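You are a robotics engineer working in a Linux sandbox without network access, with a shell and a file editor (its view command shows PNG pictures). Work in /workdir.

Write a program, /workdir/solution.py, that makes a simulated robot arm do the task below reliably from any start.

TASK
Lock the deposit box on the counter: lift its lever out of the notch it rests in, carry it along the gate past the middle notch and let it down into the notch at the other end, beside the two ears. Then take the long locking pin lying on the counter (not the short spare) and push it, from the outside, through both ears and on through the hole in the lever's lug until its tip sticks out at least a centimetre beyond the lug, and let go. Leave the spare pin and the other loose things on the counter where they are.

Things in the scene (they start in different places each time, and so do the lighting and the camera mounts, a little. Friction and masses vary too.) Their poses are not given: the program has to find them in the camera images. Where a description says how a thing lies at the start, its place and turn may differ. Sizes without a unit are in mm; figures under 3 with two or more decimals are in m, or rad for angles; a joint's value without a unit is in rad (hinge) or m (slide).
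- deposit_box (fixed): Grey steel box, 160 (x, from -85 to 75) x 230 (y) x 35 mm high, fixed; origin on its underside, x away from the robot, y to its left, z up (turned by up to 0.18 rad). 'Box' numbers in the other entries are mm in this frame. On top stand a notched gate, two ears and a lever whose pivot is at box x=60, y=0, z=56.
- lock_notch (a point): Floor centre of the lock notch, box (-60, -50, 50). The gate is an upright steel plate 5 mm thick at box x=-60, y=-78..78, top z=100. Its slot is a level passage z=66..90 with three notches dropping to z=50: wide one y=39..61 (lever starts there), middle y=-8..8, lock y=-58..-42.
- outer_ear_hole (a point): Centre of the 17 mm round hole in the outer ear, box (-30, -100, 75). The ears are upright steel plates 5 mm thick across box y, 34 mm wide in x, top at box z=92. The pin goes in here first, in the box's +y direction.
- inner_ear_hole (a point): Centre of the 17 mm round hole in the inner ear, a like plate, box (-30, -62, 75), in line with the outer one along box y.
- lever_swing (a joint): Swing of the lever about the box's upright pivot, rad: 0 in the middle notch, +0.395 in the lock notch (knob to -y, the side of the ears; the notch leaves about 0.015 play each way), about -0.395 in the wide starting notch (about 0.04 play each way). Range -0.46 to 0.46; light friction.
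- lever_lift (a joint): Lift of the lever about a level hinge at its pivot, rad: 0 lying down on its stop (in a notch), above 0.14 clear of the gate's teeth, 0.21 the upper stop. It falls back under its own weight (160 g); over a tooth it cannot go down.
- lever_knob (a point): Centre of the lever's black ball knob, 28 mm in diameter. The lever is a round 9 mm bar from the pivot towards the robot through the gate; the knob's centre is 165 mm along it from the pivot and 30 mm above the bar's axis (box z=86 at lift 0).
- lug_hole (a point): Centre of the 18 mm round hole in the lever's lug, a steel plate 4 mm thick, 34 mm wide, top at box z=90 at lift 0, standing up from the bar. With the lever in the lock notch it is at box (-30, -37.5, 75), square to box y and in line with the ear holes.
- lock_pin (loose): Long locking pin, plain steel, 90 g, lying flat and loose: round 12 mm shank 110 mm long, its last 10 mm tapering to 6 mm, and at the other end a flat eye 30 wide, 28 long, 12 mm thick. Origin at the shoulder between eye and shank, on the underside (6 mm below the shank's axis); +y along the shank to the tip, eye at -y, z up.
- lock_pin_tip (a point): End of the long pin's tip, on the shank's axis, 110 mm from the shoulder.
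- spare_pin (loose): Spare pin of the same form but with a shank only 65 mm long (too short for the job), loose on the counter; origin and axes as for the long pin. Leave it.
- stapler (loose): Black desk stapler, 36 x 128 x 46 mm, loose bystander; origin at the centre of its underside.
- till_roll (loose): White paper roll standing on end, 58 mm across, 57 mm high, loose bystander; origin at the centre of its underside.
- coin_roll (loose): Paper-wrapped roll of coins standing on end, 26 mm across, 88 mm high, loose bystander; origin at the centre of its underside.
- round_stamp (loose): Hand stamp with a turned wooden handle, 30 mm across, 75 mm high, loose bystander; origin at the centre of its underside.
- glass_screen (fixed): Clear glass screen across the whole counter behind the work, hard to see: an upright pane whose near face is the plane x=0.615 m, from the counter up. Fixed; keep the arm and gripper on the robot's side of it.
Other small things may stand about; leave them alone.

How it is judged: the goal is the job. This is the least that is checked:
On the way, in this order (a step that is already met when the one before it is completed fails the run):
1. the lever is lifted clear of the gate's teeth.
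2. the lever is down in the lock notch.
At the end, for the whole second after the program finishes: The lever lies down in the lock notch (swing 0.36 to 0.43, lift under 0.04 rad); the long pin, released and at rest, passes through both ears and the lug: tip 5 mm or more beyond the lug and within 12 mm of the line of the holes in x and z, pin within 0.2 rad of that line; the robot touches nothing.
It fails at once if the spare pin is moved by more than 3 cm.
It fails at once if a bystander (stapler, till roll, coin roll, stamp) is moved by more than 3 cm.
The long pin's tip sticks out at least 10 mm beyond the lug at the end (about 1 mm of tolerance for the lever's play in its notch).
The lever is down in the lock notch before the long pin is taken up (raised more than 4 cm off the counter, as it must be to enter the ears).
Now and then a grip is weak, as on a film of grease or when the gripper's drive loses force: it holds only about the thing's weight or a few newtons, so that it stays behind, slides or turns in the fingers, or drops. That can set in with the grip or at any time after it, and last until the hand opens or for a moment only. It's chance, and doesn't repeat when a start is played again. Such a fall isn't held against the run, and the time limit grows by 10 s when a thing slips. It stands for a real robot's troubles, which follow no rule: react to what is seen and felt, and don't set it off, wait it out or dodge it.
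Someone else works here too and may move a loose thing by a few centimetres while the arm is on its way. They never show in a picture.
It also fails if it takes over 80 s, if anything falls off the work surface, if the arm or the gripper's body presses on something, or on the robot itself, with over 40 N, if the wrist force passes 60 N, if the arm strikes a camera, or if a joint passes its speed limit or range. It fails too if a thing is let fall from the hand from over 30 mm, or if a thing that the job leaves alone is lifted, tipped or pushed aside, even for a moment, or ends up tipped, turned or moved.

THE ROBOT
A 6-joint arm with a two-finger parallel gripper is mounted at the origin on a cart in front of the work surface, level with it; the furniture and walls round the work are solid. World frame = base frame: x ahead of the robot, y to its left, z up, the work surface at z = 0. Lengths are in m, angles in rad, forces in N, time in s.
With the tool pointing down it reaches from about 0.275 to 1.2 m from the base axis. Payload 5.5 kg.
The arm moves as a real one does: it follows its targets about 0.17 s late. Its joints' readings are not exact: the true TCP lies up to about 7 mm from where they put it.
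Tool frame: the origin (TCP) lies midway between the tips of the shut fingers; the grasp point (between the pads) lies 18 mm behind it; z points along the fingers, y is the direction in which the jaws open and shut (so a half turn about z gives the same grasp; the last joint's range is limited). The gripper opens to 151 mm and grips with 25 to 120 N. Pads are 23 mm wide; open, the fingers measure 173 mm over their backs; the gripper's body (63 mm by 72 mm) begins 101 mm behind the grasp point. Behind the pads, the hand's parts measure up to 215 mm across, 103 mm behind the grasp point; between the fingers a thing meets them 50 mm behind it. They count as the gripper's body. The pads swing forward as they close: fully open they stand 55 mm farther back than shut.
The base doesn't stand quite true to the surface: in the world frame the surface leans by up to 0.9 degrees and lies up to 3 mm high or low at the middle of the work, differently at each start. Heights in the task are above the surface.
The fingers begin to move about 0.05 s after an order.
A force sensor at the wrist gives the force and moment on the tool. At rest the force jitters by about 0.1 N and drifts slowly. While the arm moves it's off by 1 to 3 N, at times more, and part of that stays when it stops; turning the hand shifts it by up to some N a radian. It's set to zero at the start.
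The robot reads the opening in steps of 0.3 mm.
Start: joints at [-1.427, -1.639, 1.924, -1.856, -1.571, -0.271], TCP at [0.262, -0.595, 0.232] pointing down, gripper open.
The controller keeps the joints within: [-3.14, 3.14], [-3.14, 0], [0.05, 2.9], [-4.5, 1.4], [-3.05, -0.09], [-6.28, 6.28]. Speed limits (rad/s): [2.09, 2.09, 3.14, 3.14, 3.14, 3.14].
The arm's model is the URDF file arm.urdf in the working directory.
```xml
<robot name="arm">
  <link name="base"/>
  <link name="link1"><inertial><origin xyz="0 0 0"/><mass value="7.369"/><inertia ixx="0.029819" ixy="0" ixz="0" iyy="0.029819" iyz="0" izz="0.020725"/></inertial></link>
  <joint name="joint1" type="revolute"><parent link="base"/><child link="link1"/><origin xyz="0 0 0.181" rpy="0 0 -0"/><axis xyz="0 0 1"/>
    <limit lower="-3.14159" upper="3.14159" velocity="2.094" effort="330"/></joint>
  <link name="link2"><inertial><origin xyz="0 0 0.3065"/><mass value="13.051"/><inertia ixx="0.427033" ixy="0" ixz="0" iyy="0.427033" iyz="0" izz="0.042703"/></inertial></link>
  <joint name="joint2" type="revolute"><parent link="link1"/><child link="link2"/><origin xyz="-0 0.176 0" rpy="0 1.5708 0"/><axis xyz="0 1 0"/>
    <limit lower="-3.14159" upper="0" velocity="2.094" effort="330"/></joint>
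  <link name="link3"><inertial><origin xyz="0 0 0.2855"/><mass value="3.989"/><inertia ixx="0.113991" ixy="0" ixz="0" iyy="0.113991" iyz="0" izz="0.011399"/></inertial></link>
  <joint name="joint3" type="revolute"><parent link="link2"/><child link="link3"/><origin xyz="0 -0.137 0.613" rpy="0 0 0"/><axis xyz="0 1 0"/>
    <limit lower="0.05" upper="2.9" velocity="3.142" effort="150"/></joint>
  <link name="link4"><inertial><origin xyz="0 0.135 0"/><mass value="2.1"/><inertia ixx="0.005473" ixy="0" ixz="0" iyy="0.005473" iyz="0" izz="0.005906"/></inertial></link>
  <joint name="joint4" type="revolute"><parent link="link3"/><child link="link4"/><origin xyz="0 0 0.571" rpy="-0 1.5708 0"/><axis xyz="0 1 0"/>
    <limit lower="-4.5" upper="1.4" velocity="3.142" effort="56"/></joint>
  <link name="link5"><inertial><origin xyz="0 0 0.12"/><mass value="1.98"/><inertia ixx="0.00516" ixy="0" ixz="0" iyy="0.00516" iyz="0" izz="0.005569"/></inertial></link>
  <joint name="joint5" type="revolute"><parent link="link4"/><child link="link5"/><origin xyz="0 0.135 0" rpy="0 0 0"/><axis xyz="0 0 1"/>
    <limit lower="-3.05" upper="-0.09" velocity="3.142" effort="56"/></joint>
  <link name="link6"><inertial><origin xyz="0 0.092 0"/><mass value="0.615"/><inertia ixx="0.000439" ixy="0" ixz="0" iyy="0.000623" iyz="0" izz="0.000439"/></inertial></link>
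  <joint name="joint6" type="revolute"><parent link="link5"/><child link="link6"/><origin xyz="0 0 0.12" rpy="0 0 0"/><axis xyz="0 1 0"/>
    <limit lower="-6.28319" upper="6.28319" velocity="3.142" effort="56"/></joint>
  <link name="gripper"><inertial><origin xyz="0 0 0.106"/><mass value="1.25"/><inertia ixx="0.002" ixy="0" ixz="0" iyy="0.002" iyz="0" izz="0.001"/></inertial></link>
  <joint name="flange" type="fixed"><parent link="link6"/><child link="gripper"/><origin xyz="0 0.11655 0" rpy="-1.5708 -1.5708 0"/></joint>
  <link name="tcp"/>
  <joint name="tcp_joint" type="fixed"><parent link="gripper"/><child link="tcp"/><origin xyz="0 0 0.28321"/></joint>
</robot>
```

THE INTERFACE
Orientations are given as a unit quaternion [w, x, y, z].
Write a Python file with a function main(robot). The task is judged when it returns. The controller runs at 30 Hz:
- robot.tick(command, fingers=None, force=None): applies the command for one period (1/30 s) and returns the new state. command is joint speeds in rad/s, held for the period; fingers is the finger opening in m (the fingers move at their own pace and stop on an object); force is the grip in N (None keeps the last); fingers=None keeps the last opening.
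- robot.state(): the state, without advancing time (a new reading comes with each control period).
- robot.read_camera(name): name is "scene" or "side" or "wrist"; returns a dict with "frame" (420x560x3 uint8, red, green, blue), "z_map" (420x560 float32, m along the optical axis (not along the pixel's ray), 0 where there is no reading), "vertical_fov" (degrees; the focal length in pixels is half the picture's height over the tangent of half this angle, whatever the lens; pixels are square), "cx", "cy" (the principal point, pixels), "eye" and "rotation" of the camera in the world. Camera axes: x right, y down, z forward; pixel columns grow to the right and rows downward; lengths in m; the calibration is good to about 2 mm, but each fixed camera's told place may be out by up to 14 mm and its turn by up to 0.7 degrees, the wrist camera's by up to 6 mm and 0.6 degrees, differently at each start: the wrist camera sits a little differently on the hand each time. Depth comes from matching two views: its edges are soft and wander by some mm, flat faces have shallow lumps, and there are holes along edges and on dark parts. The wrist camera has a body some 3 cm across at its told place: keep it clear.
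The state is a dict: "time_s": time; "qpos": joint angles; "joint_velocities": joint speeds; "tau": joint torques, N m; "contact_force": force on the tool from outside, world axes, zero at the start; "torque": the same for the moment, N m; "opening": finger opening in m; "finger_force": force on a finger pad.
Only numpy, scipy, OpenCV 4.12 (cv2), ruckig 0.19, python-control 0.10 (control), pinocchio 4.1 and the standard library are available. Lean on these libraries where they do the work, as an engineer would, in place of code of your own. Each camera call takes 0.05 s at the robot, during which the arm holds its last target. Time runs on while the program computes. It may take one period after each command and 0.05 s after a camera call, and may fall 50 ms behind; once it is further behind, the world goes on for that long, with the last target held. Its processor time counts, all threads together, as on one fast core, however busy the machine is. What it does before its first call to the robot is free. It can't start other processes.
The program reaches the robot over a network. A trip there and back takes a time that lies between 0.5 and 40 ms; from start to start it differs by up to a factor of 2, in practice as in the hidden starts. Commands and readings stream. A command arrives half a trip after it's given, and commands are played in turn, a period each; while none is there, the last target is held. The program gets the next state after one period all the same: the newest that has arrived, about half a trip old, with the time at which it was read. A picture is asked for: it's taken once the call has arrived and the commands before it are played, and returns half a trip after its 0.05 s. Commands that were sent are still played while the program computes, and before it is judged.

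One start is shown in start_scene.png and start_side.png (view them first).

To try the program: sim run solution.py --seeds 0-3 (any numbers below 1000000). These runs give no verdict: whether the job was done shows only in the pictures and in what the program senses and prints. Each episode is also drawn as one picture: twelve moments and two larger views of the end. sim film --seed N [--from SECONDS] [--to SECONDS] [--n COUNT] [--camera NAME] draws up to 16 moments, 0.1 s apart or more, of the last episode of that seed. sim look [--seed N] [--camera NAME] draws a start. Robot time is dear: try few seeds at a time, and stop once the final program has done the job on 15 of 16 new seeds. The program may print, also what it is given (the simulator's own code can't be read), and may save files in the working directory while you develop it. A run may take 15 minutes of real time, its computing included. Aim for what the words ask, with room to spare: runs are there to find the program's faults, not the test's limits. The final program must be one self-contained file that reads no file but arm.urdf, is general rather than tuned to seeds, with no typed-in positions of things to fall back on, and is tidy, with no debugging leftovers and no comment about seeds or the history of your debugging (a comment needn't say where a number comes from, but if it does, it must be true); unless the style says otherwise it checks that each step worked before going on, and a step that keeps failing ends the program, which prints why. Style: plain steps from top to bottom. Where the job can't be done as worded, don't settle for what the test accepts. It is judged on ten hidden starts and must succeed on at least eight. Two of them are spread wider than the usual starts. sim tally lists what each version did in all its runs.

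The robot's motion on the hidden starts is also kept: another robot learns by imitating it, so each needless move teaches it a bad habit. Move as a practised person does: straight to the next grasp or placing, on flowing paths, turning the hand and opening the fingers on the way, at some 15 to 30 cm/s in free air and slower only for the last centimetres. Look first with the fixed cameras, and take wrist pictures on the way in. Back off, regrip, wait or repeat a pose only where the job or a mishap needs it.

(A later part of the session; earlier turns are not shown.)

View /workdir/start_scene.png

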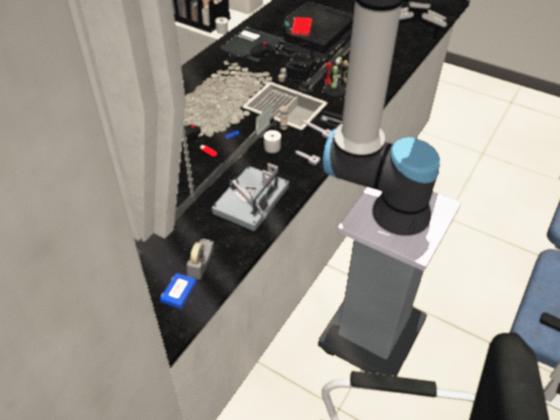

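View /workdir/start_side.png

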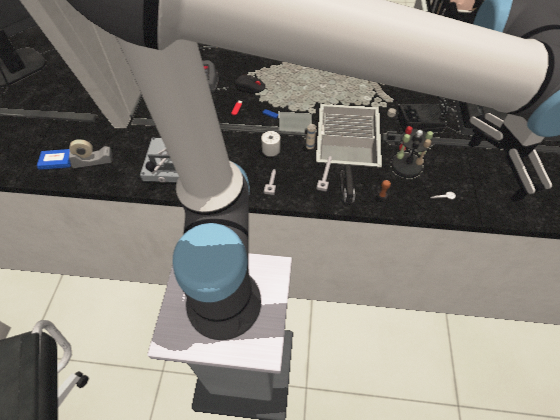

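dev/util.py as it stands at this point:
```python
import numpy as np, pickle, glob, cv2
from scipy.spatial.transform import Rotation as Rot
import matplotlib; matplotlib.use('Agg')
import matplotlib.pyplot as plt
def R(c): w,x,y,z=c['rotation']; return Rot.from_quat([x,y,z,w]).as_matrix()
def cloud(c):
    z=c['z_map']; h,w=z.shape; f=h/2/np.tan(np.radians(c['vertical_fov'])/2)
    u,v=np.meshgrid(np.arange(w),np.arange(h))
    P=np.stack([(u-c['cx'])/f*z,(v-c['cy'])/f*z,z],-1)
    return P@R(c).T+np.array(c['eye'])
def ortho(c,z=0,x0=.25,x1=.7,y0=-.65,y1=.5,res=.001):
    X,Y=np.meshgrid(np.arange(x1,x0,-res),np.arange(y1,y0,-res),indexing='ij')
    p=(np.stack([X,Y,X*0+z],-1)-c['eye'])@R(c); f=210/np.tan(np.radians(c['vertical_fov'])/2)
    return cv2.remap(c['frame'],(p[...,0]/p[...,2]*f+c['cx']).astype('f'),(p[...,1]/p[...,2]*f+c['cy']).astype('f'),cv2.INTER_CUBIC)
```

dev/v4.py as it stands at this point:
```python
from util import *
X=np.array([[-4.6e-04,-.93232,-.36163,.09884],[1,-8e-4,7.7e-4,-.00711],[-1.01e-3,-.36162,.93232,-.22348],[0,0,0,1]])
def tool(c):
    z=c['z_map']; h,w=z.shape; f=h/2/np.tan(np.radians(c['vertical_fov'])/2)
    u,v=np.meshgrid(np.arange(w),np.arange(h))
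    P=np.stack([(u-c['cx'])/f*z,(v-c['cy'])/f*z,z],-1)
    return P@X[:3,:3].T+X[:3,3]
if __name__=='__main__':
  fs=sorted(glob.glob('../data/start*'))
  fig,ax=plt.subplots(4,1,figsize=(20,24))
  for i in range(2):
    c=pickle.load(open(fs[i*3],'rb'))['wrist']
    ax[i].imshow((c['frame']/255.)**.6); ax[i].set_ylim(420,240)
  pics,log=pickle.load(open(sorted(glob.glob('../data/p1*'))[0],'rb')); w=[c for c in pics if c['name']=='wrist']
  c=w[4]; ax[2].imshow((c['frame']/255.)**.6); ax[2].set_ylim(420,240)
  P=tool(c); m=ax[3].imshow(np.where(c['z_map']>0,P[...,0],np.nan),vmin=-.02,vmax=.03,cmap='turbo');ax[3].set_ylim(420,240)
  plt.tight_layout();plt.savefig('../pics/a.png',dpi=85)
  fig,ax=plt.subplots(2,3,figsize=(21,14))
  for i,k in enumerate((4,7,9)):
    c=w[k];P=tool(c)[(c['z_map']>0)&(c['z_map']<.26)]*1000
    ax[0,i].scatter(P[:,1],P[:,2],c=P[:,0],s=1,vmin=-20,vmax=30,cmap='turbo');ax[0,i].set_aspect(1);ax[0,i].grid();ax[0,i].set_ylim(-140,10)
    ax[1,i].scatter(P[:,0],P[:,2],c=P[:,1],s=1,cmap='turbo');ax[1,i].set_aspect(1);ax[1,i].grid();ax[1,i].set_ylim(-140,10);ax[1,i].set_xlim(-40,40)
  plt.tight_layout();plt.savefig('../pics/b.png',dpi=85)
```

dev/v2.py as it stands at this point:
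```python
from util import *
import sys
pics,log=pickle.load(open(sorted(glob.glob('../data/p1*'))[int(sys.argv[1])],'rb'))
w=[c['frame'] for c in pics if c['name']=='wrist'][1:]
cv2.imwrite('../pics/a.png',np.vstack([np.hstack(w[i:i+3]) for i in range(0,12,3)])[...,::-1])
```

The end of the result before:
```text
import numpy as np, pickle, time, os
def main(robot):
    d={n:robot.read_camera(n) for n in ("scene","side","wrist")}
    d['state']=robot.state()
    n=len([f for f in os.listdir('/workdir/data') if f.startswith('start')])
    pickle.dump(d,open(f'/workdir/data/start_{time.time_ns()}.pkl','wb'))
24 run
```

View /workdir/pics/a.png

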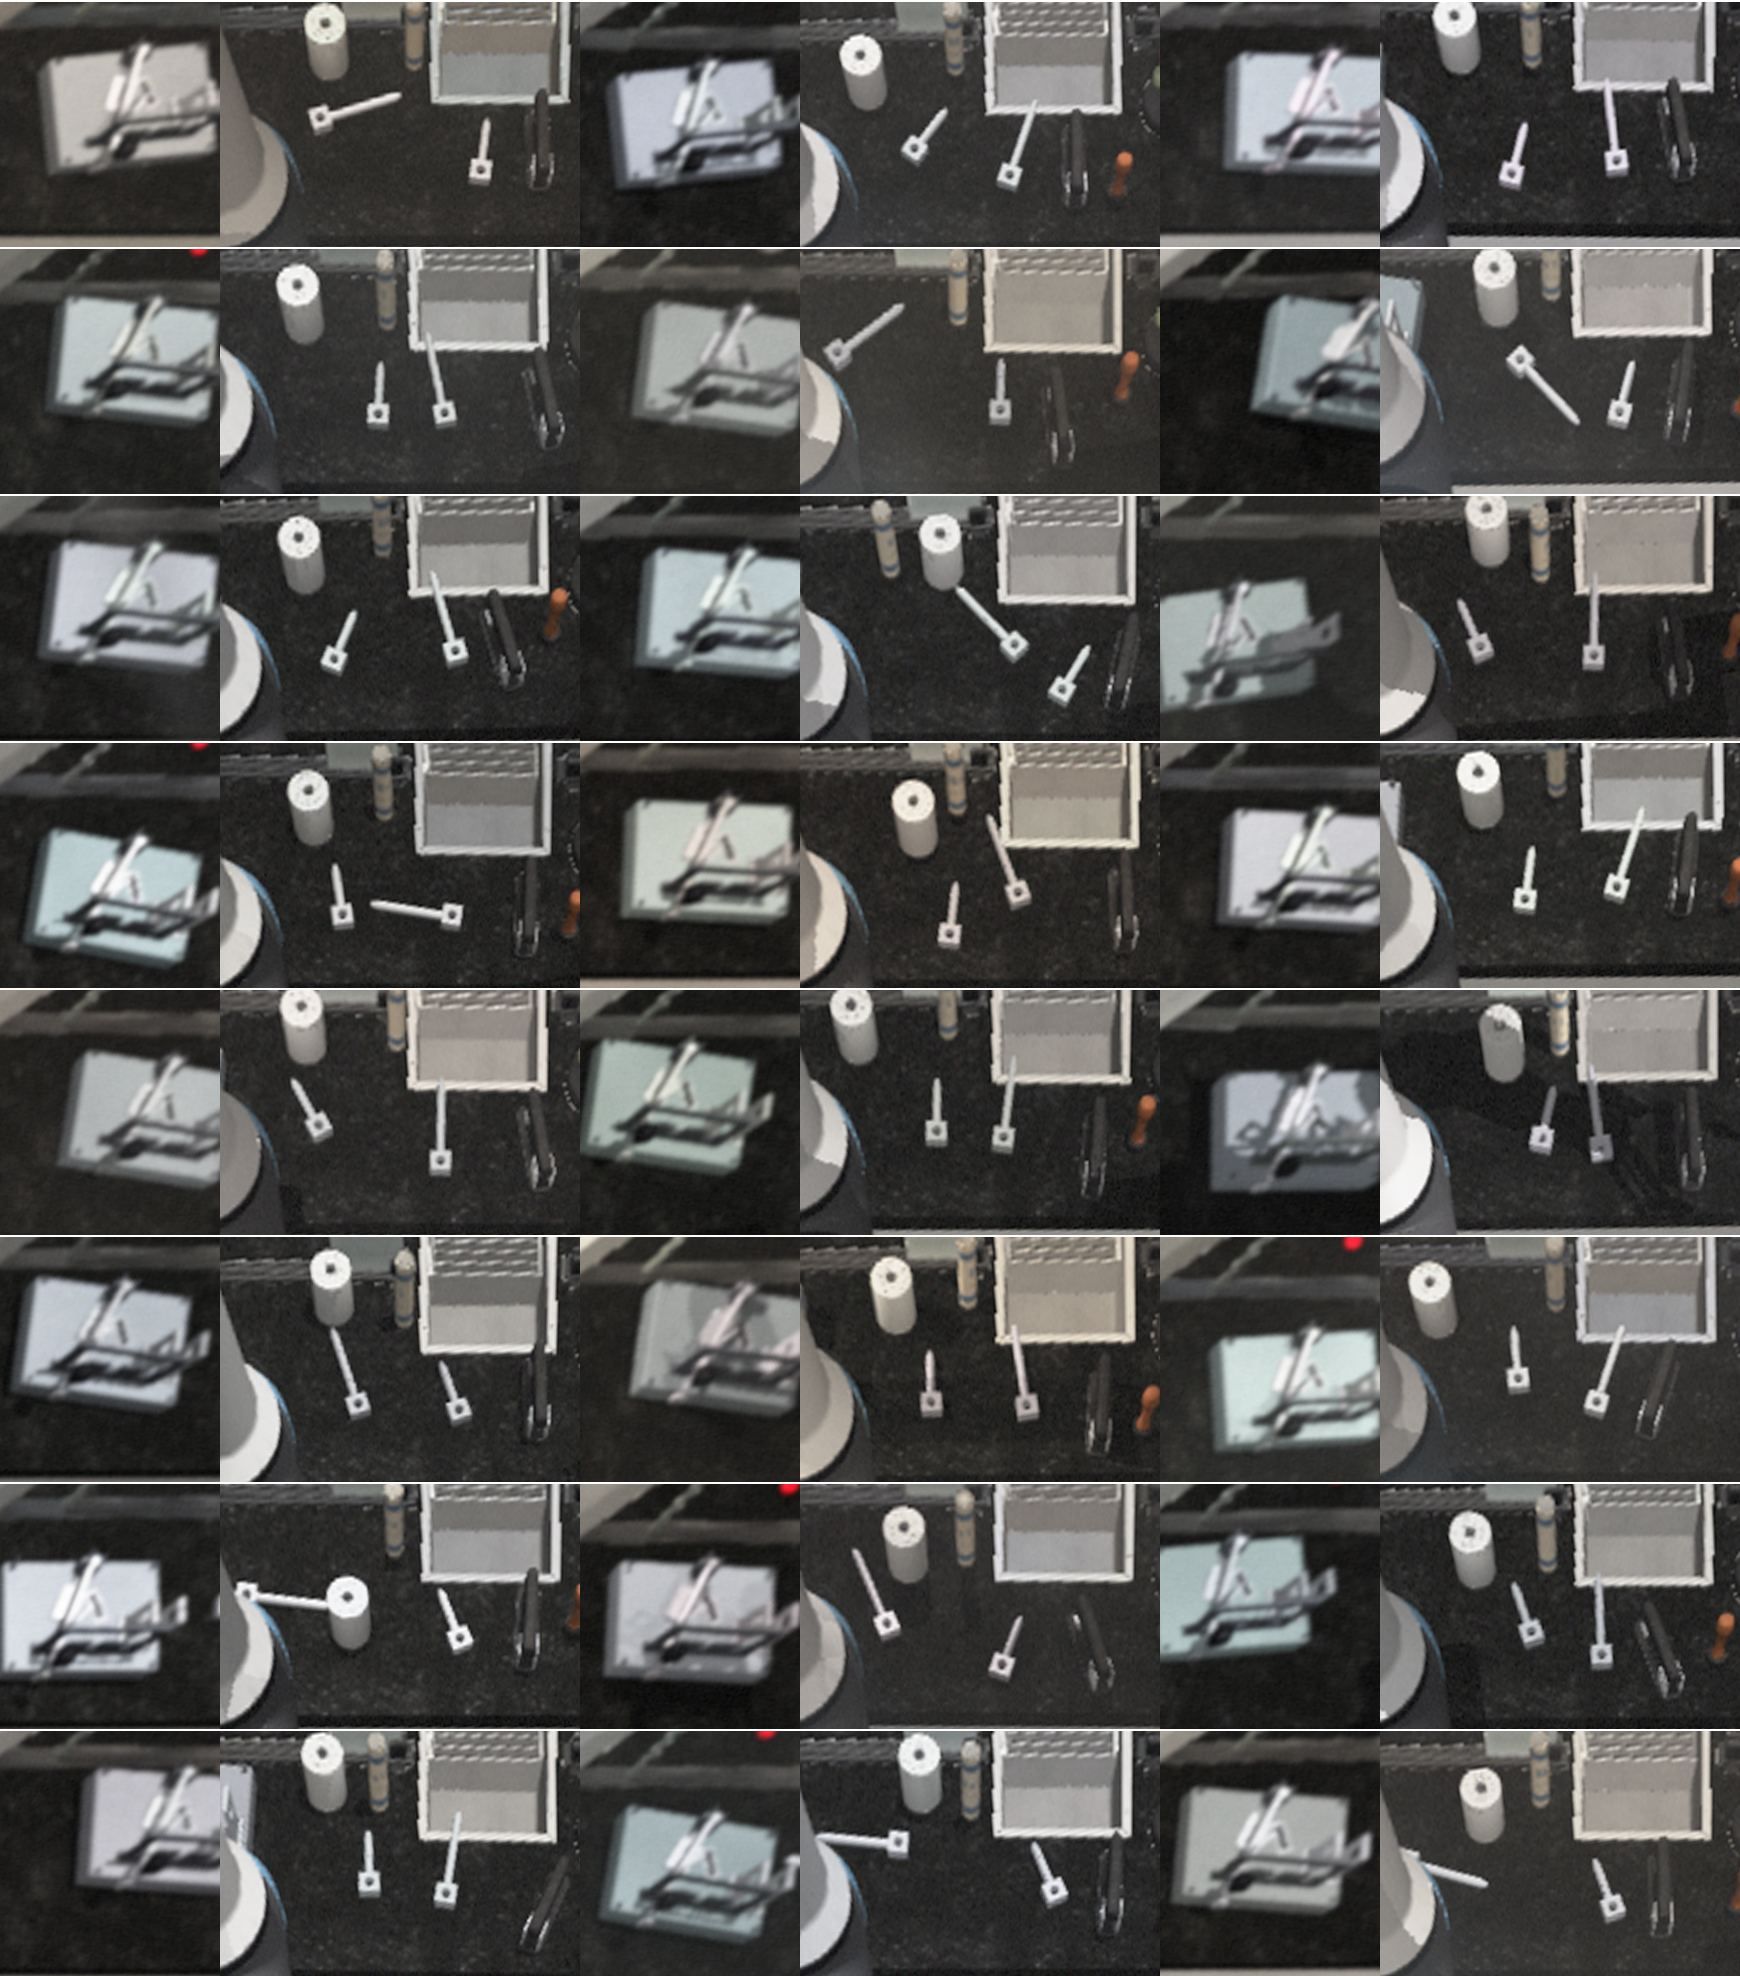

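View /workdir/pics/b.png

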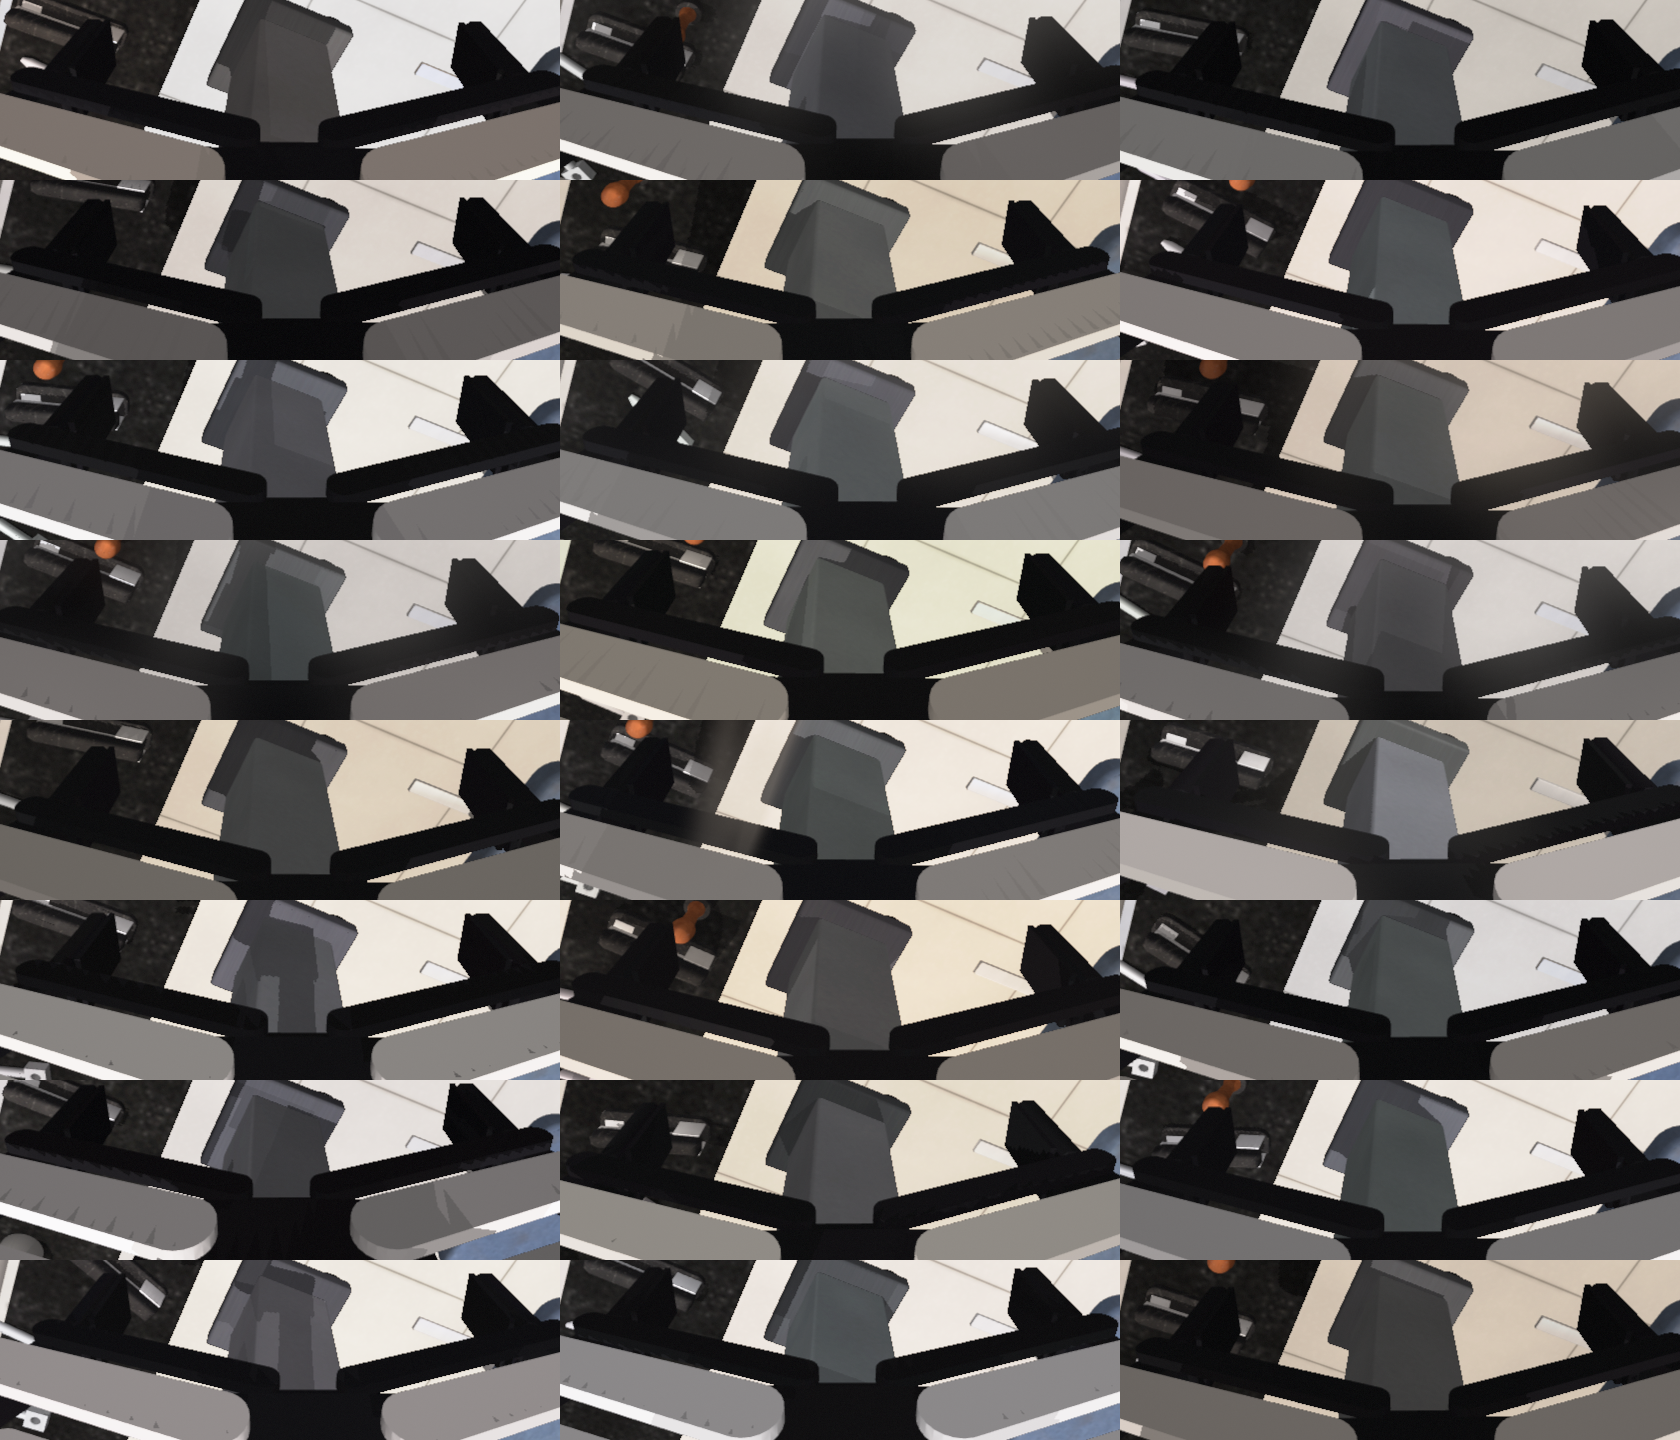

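```bash
cd /workdir/dev; cat > v6.py <<'E'
from util import *
from v4 import tool,X
# straightness of the counter edge
for f in sorted(glob.glob('../data/p1*')):
    pics,log=pickle.load(open(f,'rb')); w=[c for c in pics if c['name']=='wrist']
    for k in (3,4,5):
        g=w[k]['frame'].astype(float).mean(2); pts=[]
        for u in range(2,558):
            col=g[:260,u]; d=col[3:]-col[:-3]; ok=np.where((col[:-3]<45)&(col[3:]>170)&(np.convolve(col[3:]>170,np.ones(25),'full')[24:]>=22))[0]
            if len(ok):
                i=ok[0]; s=col[max(i-3,0):i+8]; 
                if len(s)==11: pts.append((u,i+8-((s-s[0])/(s[-1]-s[0])).sum()))
        p=np.array(pts); m=np.ones(len(p),bool)
        for t in (30,10,4,2,1.5):
            c=np.polyfit((p[m,0]-280)/280,p[m,1],2); m=abs(np.polyval(c,(p[:,0]-280)/280)-p[:,1])<t
        print(k,m.sum(),p[m,0].min(),p[m,0].max(),np.round(c,2))
# plane of the grey link faces
for f in sorted(glob.glob('../data/start*')):
    c=pickle.load(open(f,'rb'))['wrist']; P=tool(c)*1000
    m=np.zeros((420,560),bool); m[383:392,40:120]=1; m[385:395,470:540]=1; m&=c['z_map']>0
    m2=np.zeros((420,560),bool); m2[275:290,470:480]=1; m2&=c['z_map']>0
    print(np.round(np.median(P[m][:,0]),1),np.round(np.median(P[m2][:,0]),1),end=' | ')
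E
python3 v6.py
```

```text
3 279 128.0 557.0 [ 8.0000e-02 -1.2751e+02  1.6897e+02]
4 332 46.0 557.0 [-3.0000e-02 -6.9970e+01  1.7988e+02]
5 383 4.0 532.0 [ 2.0000e-02 -2.8610e+01  1.8848e+02]
3 303 130.0 557.0 [  -0.23 -124.52  169.49]
4 377 36.0 557.0 [-8.0000e-02 -6.7330e+01  1.7957e+02]
5 404 10.0 557.0 [-1.0000e-02 -2.6030e+01  1.8774e+02]
3 109 125.0 556.0 [ 2.0000e-02 -1.2659e+02  1.6670e+02]
4 143 57.0 215.0 [  2.07 -66.77 178.39]
5 56 40.0 509.0 [ -76.93 -120.72  161.87]
18.4 9.0 | 17.9 5.4 | 21.8 7.2 | 16.6 5.8 | 21.0 6.9 | 23.1 5.7 | 20.1 9.3 | 21.1 4.7 | 21.3 4.9 | 21.2 9.8 | 17.2 8.3 | 16.3 6.1 | 23.6 8.2 | 20.6 3.2 | 18.1 5.5 | 22.4 11.9 | 24.5 8.9 | 18.8 8.5 | 18.0 6.2 | 19.7 9.5 | 21.7 7.3 | 22.8 6.5 | 20.2 6.6 | 18.4 6.7 | 23.3 12.6 | 18.2 9.5 | 16.1 5.8 | 20.6 3.1 | 22.8 10.2 | 18.1 6.4 |
```

```bash
cd /workdir/dev; cat > grip.py <<'E'
from util import *
from v4 import X
from scipy.ndimage import map_coordinates as mc
from scipy.optimize import least_squares
fs=sorted(glob.glob('../data/start*'))
cs=[pickle.load(open(f,'rb'))['wrist'] for f in fs]
F=210/np.tan(np.radians(cs[0]['vertical_fov'])/2); C=np.array([cs[0]['cx'],cs[0]['cy']])
u,_,vt=np.linalg.svd(X[:3,:3]); X[:3,:3]=u@vt
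def back(uv,axis,val):
    d=X[:3,:3]@np.r_[(np.array(uv)-C)/F,1]; o=X[:3,3]+np.array([0,0.0025,0])
    return o+d*(val-o[axis])/d[axis]
# right half; dark side to the right of travel in the picture (image y down => right of (+x) is +y)
px=[((330,358),(450,328.5),.0125),((286,383),(308,383),.0125),((550,340.5),(440,370),.0205),((353,416),(354.5,402),.0205),
    ((463,261),(473,261),.0115),((479,266),(515,305),.0115),((312,380),(312,370),0.0)]
S=[np.array([back(a,0,x),back(b,0,x)]) for a,b,x in px]
y=.07546
S.append(np.array([[-.009,y,-.055],[.009,y,-.055]]))
S.append(np.array([[-.0115,y,-.075],[-.0115,y,-.058]]))
S=np.array(S)
def pts(S):
    P=[];D=[];I=[]
    for k,(a,b) in enumerate(S):
        n=NP[k]
        for sg in (1,-1):
            m=np.array([1,sg,1]); t=np.linspace(0,1,n)[:,None]
            P.append((a+(b-a)*t)*m); D.append(np.tile((b-a)/np.linalg.norm(b-a)*m*sg,(n,1))); I+= [k]*n
    return np.vstack(P),np.vstack(D),np.array(I)
NP=[24,6,20,8,6,14,6,14,8]
def proj(P,e):
    Rr=Rot.from_rotvec(e[3:]).as_matrix()@X[:3,:3]; pc=(P-X[:3,3]-e[:3])@Rr
    return pc[:,:2]/pc[:,2:]*F+C
def nrm(P,D,e):
    uv=proj(P,e); t=proj(P+D*1e-3,e)-uv; t/=np.linalg.norm(t,axis=1)[:,None]; return uv,np.c_[-t[:,1],t[:,0]]
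def samp(g,p): return mc(g,[p[...,1],p[...,0]],order=1,cval=np.nan)
def find(g,uv,n,r):
    s=np.arange(-r-1,r+1.01,.5); I=samp(g,uv[:,None]+n[:,None]*s[:,None]); d=I[:,:-4]-I[:,4:]; s=s[2:-2]
    q=np.nan_to_num(d/(I[:,4:]+15)); k=q.argmax(1); i=np.arange(len(k)); 
    w=np.clip(np.nan_to_num(d),0,None)*(abs(s[None]-s[k][:,None])<=2); off=(w*s).sum(1)/(w.sum(1)+1e-9)
    ok=(q[i,k]>.5)&~np.isnan(I).any(1)
    return uv+n*off[:,None],ok
gs=[c['frame'].astype('f').mean(2) for c in cs]
P,D,I=pts(S); E=[]
for g in gs:
    L=np.log(cv2.GaussianBlur(g,(0,0),1.5)+15); uv,n=nrm(P,D,np.zeros(6)); best=(-1e9,)
    r=np.arange(-7.5,7.6,1.5)/1e3
    for a in r:
        for b in r:
            for c in r:
                e=np.array([a,b,c,0,0,0]); uv=proj(P,e); s=np.nansum(np.clip(samp(L,uv-4*n)-samp(L,uv+4*n),-1,1))
                if s>best[0]: best=(s,e)
    E.append(best[1])
E=np.array(E); sig=np.r_[[.003]*3,[.005]*3]
free=[0,1,2,3,4,5,6,8]
for it,r in enumerate((8,5,4,3,3,3,3)):
    P,D,I=pts(S); obs=[]
    for j,g in enumerate(gs):
        uv,n=nrm(P,D,E[j]); o,ok=find(g,uv,n,r); obs.append((o,n,ok))
        E[j]=least_squares(lambda e:np.r_[((proj(P,e)-o)*n).sum(1)[ok]/.7,e/sig],E[j],loss='soft_l1',x_scale=sig).x
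    if it>=1:
        def mk(x):
            T=S.copy()
            for i,k in enumerate(free):
                d=S[k,1]-S[k,0]; nn=np.cross(d,[1,0,0] if k!=8 else [0,1,0]); nn/=np.linalg.norm(nn)
                T[k]+=x[2*i:2*i+2,None]*nn*1e-3
            return T
        nf=2*len(free)
        def res(x):
            P=pts(mk(x))[0]; Es=x[nf:].reshape(-1,6)*sig
            return np.concatenate([((proj(P,e)-o)*n).sum(1)[ok]/.7 for e,(o,n,ok) in zip(Es,obs)]+[x[nf:],x[:nf]*.1])
        x=least_squares(res,np.r_[np.zeros(nf),(E/sig).ravel()],loss='soft_l1',max_nfev=8).x; S=mk(x); E=x[nf:].reshape(-1,6)*sig
np.set_printoptions(suppress=True,precision=2,linewidth=150)
print(S.reshape(-1,6)*1e3); P,D,I=pts(S)
R_=np.array([np.where(ok,((proj(P,e)-o)*n).sum(1),np.nan) for e,(o,n,ok) in zip(E,obs)])
for k in range(len(S)): 
    h=R_[:,I==k]; n=NP[k]; print(k,np.nanmedian(h[:,:n]).round(2),np.nanmedian(h[:,n:]).round(2),np.nanmedian(abs(h)).round(2),np.isfinite(h).mean().round(2))
EE=np.c_[E[:,:3]*1e3,np.degrees(E[:,3:])]
for j,c in enumerate(cs):
    z=c['z_map']; u,v=np.meshgrid(np.arange(560),np.arange(420)); pc=np.stack([(u-C[0])/F*z,(v-C[1])/F*z,z],-1)
    Q=(pc@(Rot.from_rotvec(E[j,3:]).as_matrix()@X[:3,:3]).T+X[:3,3]+E[j,:3])*1e3
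    g=(z>0)&(z<.2)&(abs(Q[...,1])>30)&(Q[...,0]>17); b=(z>0)&(z<.2)&(abs(Q[...,1])>20)&(abs(Q[...,1])<60)&(Q[...,0]>9)&(Q[...,0]<16)&(Q[...,2]>-127); p=(z>0)&(z<.22)&(Q[...,0]>8)&(Q[...,2]>-85)&(abs(Q[...,1])>78)
    print(EE[j],np.linalg.norm(EE[j,:3]).round(1),np.linalg.norm(EE[j,3:]).round(2),np.array([np.median(Q[m][:,0]) for m in (g,b,p)]))
print(EE.mean(0),EE.std(0))
fig,ax=plt.subplots(3,1,figsize=(18,18))
for a,j in zip(ax,(0,24,15)):
    a.imshow((cs[j]['frame']/255)**.6); uv=proj(P,E[j]); a.plot(*uv.T,'r.',ms=4); a.set_ylim(420,240);a.set_xlim(0,560)
plt.tight_layout();plt.savefig('../pics/a.png',dpi=85)
E
time python3 grip.py
```

View /workdir/pics/a.png

```text
[[  12.5    10.91 -116.76   12.5    51.28 -103.32]
 [  12.5    -0.5  -126.08   12.5     5.44 -126.09]
 [  20.5    72.1  -120.11   20.5    36.98 -131.16]
 [  20.5    13.75 -150.18   20.5    14.81 -146.17]
 [  11.5    76.29  -52.79   11.5    81.01  -53.14]
 [  11.5    86.64  -65.23   11.5    86.79  -93.51]
 [   0.      8.95 -117.19    0.      9.14 -112.77]
 [  -9.     75.46  -55.      9.     75.46  -55.  ]
 [ -10.13   75.46  -75.01  -10.08   75.46  -58.01]]
0 0.03 -0.05 0.16 0.93
1 0.03 0.02 0.35 1.0
2 0.01 0.05 0.15 0.81
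3 nan nan nan 0.0
4 0.1 0.28 0.72 0.67
5 -0.08 0.06 0.18 0.72
6 -1.16 0.92 1.11 0.12
7 -0.03 -0.03 0.17 0.85
8 -0.02 0.0 0.14 0.55
[ 3.52  3.34  1.66 -0.19  0.11  0.09] 5.1 0.24 [22.04 14.22 12.77]
[ 3.67 -4.88  2.56 -0.87  0.33 -0.14] 6.6 0.94 [21.96 14.32 13.23]
[ 0.46 -2.36  3.04 -0.52  0.16 -0.2 ] 3.9 0.58 [22.33 14.69 13.39]
[ 5.61 -2.17  0.28  0.03  0.13 -0.43] 6.0 0.45 [22.25 14.51 13.48]
[-0.08 -0.31 -4.5  -0.14  0.33  0.28] 4.5 0.46 [22.4  14.73 13.68]
[-2.84 -2.34 -2.43  0.02  0.12 -0.32] 4.4 0.34 [22.05 14.43 13.41]
[ 2.5   1.42  1.94  0.2   0.14 -0.38] 3.5 0.45 [22.74 14.96 13.97]
[ 1.82 -3.53  2.84 -0.11 -0.31 -0.16] 4.9 0.37 [22.45 14.79 13.18]
[ 0.79 -3.64  4.92 -0.46  0.18 -0.08] 6.2 0.5 [22.35 14.56 13.62]
[ 0.82  1.31  1.61 -0.06  0.34  0.23] 2.2 0.42 [22.3  14.63 13.36]
[ 5.12  2.53 -1.99 -0.37  0.05  0.03] 6.1 0.37 [22.4  14.71 13.7 ]
[ 5.8  -2.41 -1.14  0.18  0.25 -0.2 ] 6.4 0.37 [22.35 14.68 13.63]
[-1.03 -1.45  4.18 -0.39  0.08 -0.32] 4.5 0.51 [22.47 14.8  13.69]
[ 1.55 -4.51  3.73 -0.09 -0.15 -0.3 ] 6.1 0.35 [21.75 14.17 13.08]
[ 3.9  -3.43  2.13 -0.45 -0.03 -0.25] 5.6 0.51 [21.78 14.11 12.98]
[-0.46  4.28  3.7  -0.24  0.36 -0.16] 5.7 0.46 [22.38 14.58 12.89]
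[-2.28 -0.21  4.3   0.07 -0.08 -0.46] 4.9 0.48 [22.09 14.36 13.08]
[ 4.01 -0.03  4.04 -0.03  0.13 -0.25] 5.7 0.28 [22.94 15.12 14.18]
[ 4.23 -2.82  5.07 -0.22  0.11 -0.49] 7.2 0.54 [22.27 14.64 13.62]
[ 3.47  1.46  1.23 -0.1  -0.25 -0.56] 4.0 0.62 [22.82 15.11 14.07]
[ 0.43 -1.77  2.59 -0.36  0.27 -0.08] 3.2 0.45 [22.39 14.6  13.37]
[-0.61 -0.8   2.1   0.07 -0.02 -0.04] 2.3 0.08 [22.12 14.37 13.38]
[ 1.55 -1.74  5.26  0.01  0.37 -0.33] 5.8 0.49 [22.16 14.42 13.04]
[ 4.09 -1.66 -0.76 -0.17 -0.15  0.1 ] 4.5 0.25 [22.16 14.46 13.25]
[-2.75  4.12 -1.75 -0.19 -0.11  0.19] 5.3 0.29 [21.99 14.4  13.17]
[ 4.22  2.23  1.68 -0.48 -0.11  0.  ] 5.1 0.49 [22.12 14.43 13.59]
[ 5.33 -1.    2.31 -0.35  0.29 -0.57] 5.9 0.73 [21.84 14.17 13.07]
[ 1.68 -4.31 -1.17  0.06 -0.16 -0.06] 4.8 0.18 [22.01 14.39 12.97]
[-0.3   2.84 -1.44  0.23 -0.32 -0.01] 3.2 0.39 [22.49 14.93 13.68]
[ 4.3  -1.8   3.93 -0.45  0.04  0.25] 6.1 0.51 [22.31 14.63 13.51]
[ 1.95 -0.79  1.66 -0.18  0.07 -0.15] [2.5  2.58 2.49 0.25 0.2  0.23]
/workdir/dev/grip.py:75: RuntimeWarning: All-NaN slice encountered
  h=R_[:,I==k]; n=NP[k]; print(k,np.nanmedian(h[:,:n]).round(2),np.nanmedian(h[:,n:]).round(2),np.nanmedian(abs(h)).round(2),np.isfinite(h).mean().round(2))

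real	0m20.543s
user	0m44.429s
sys	0m0.348s
```

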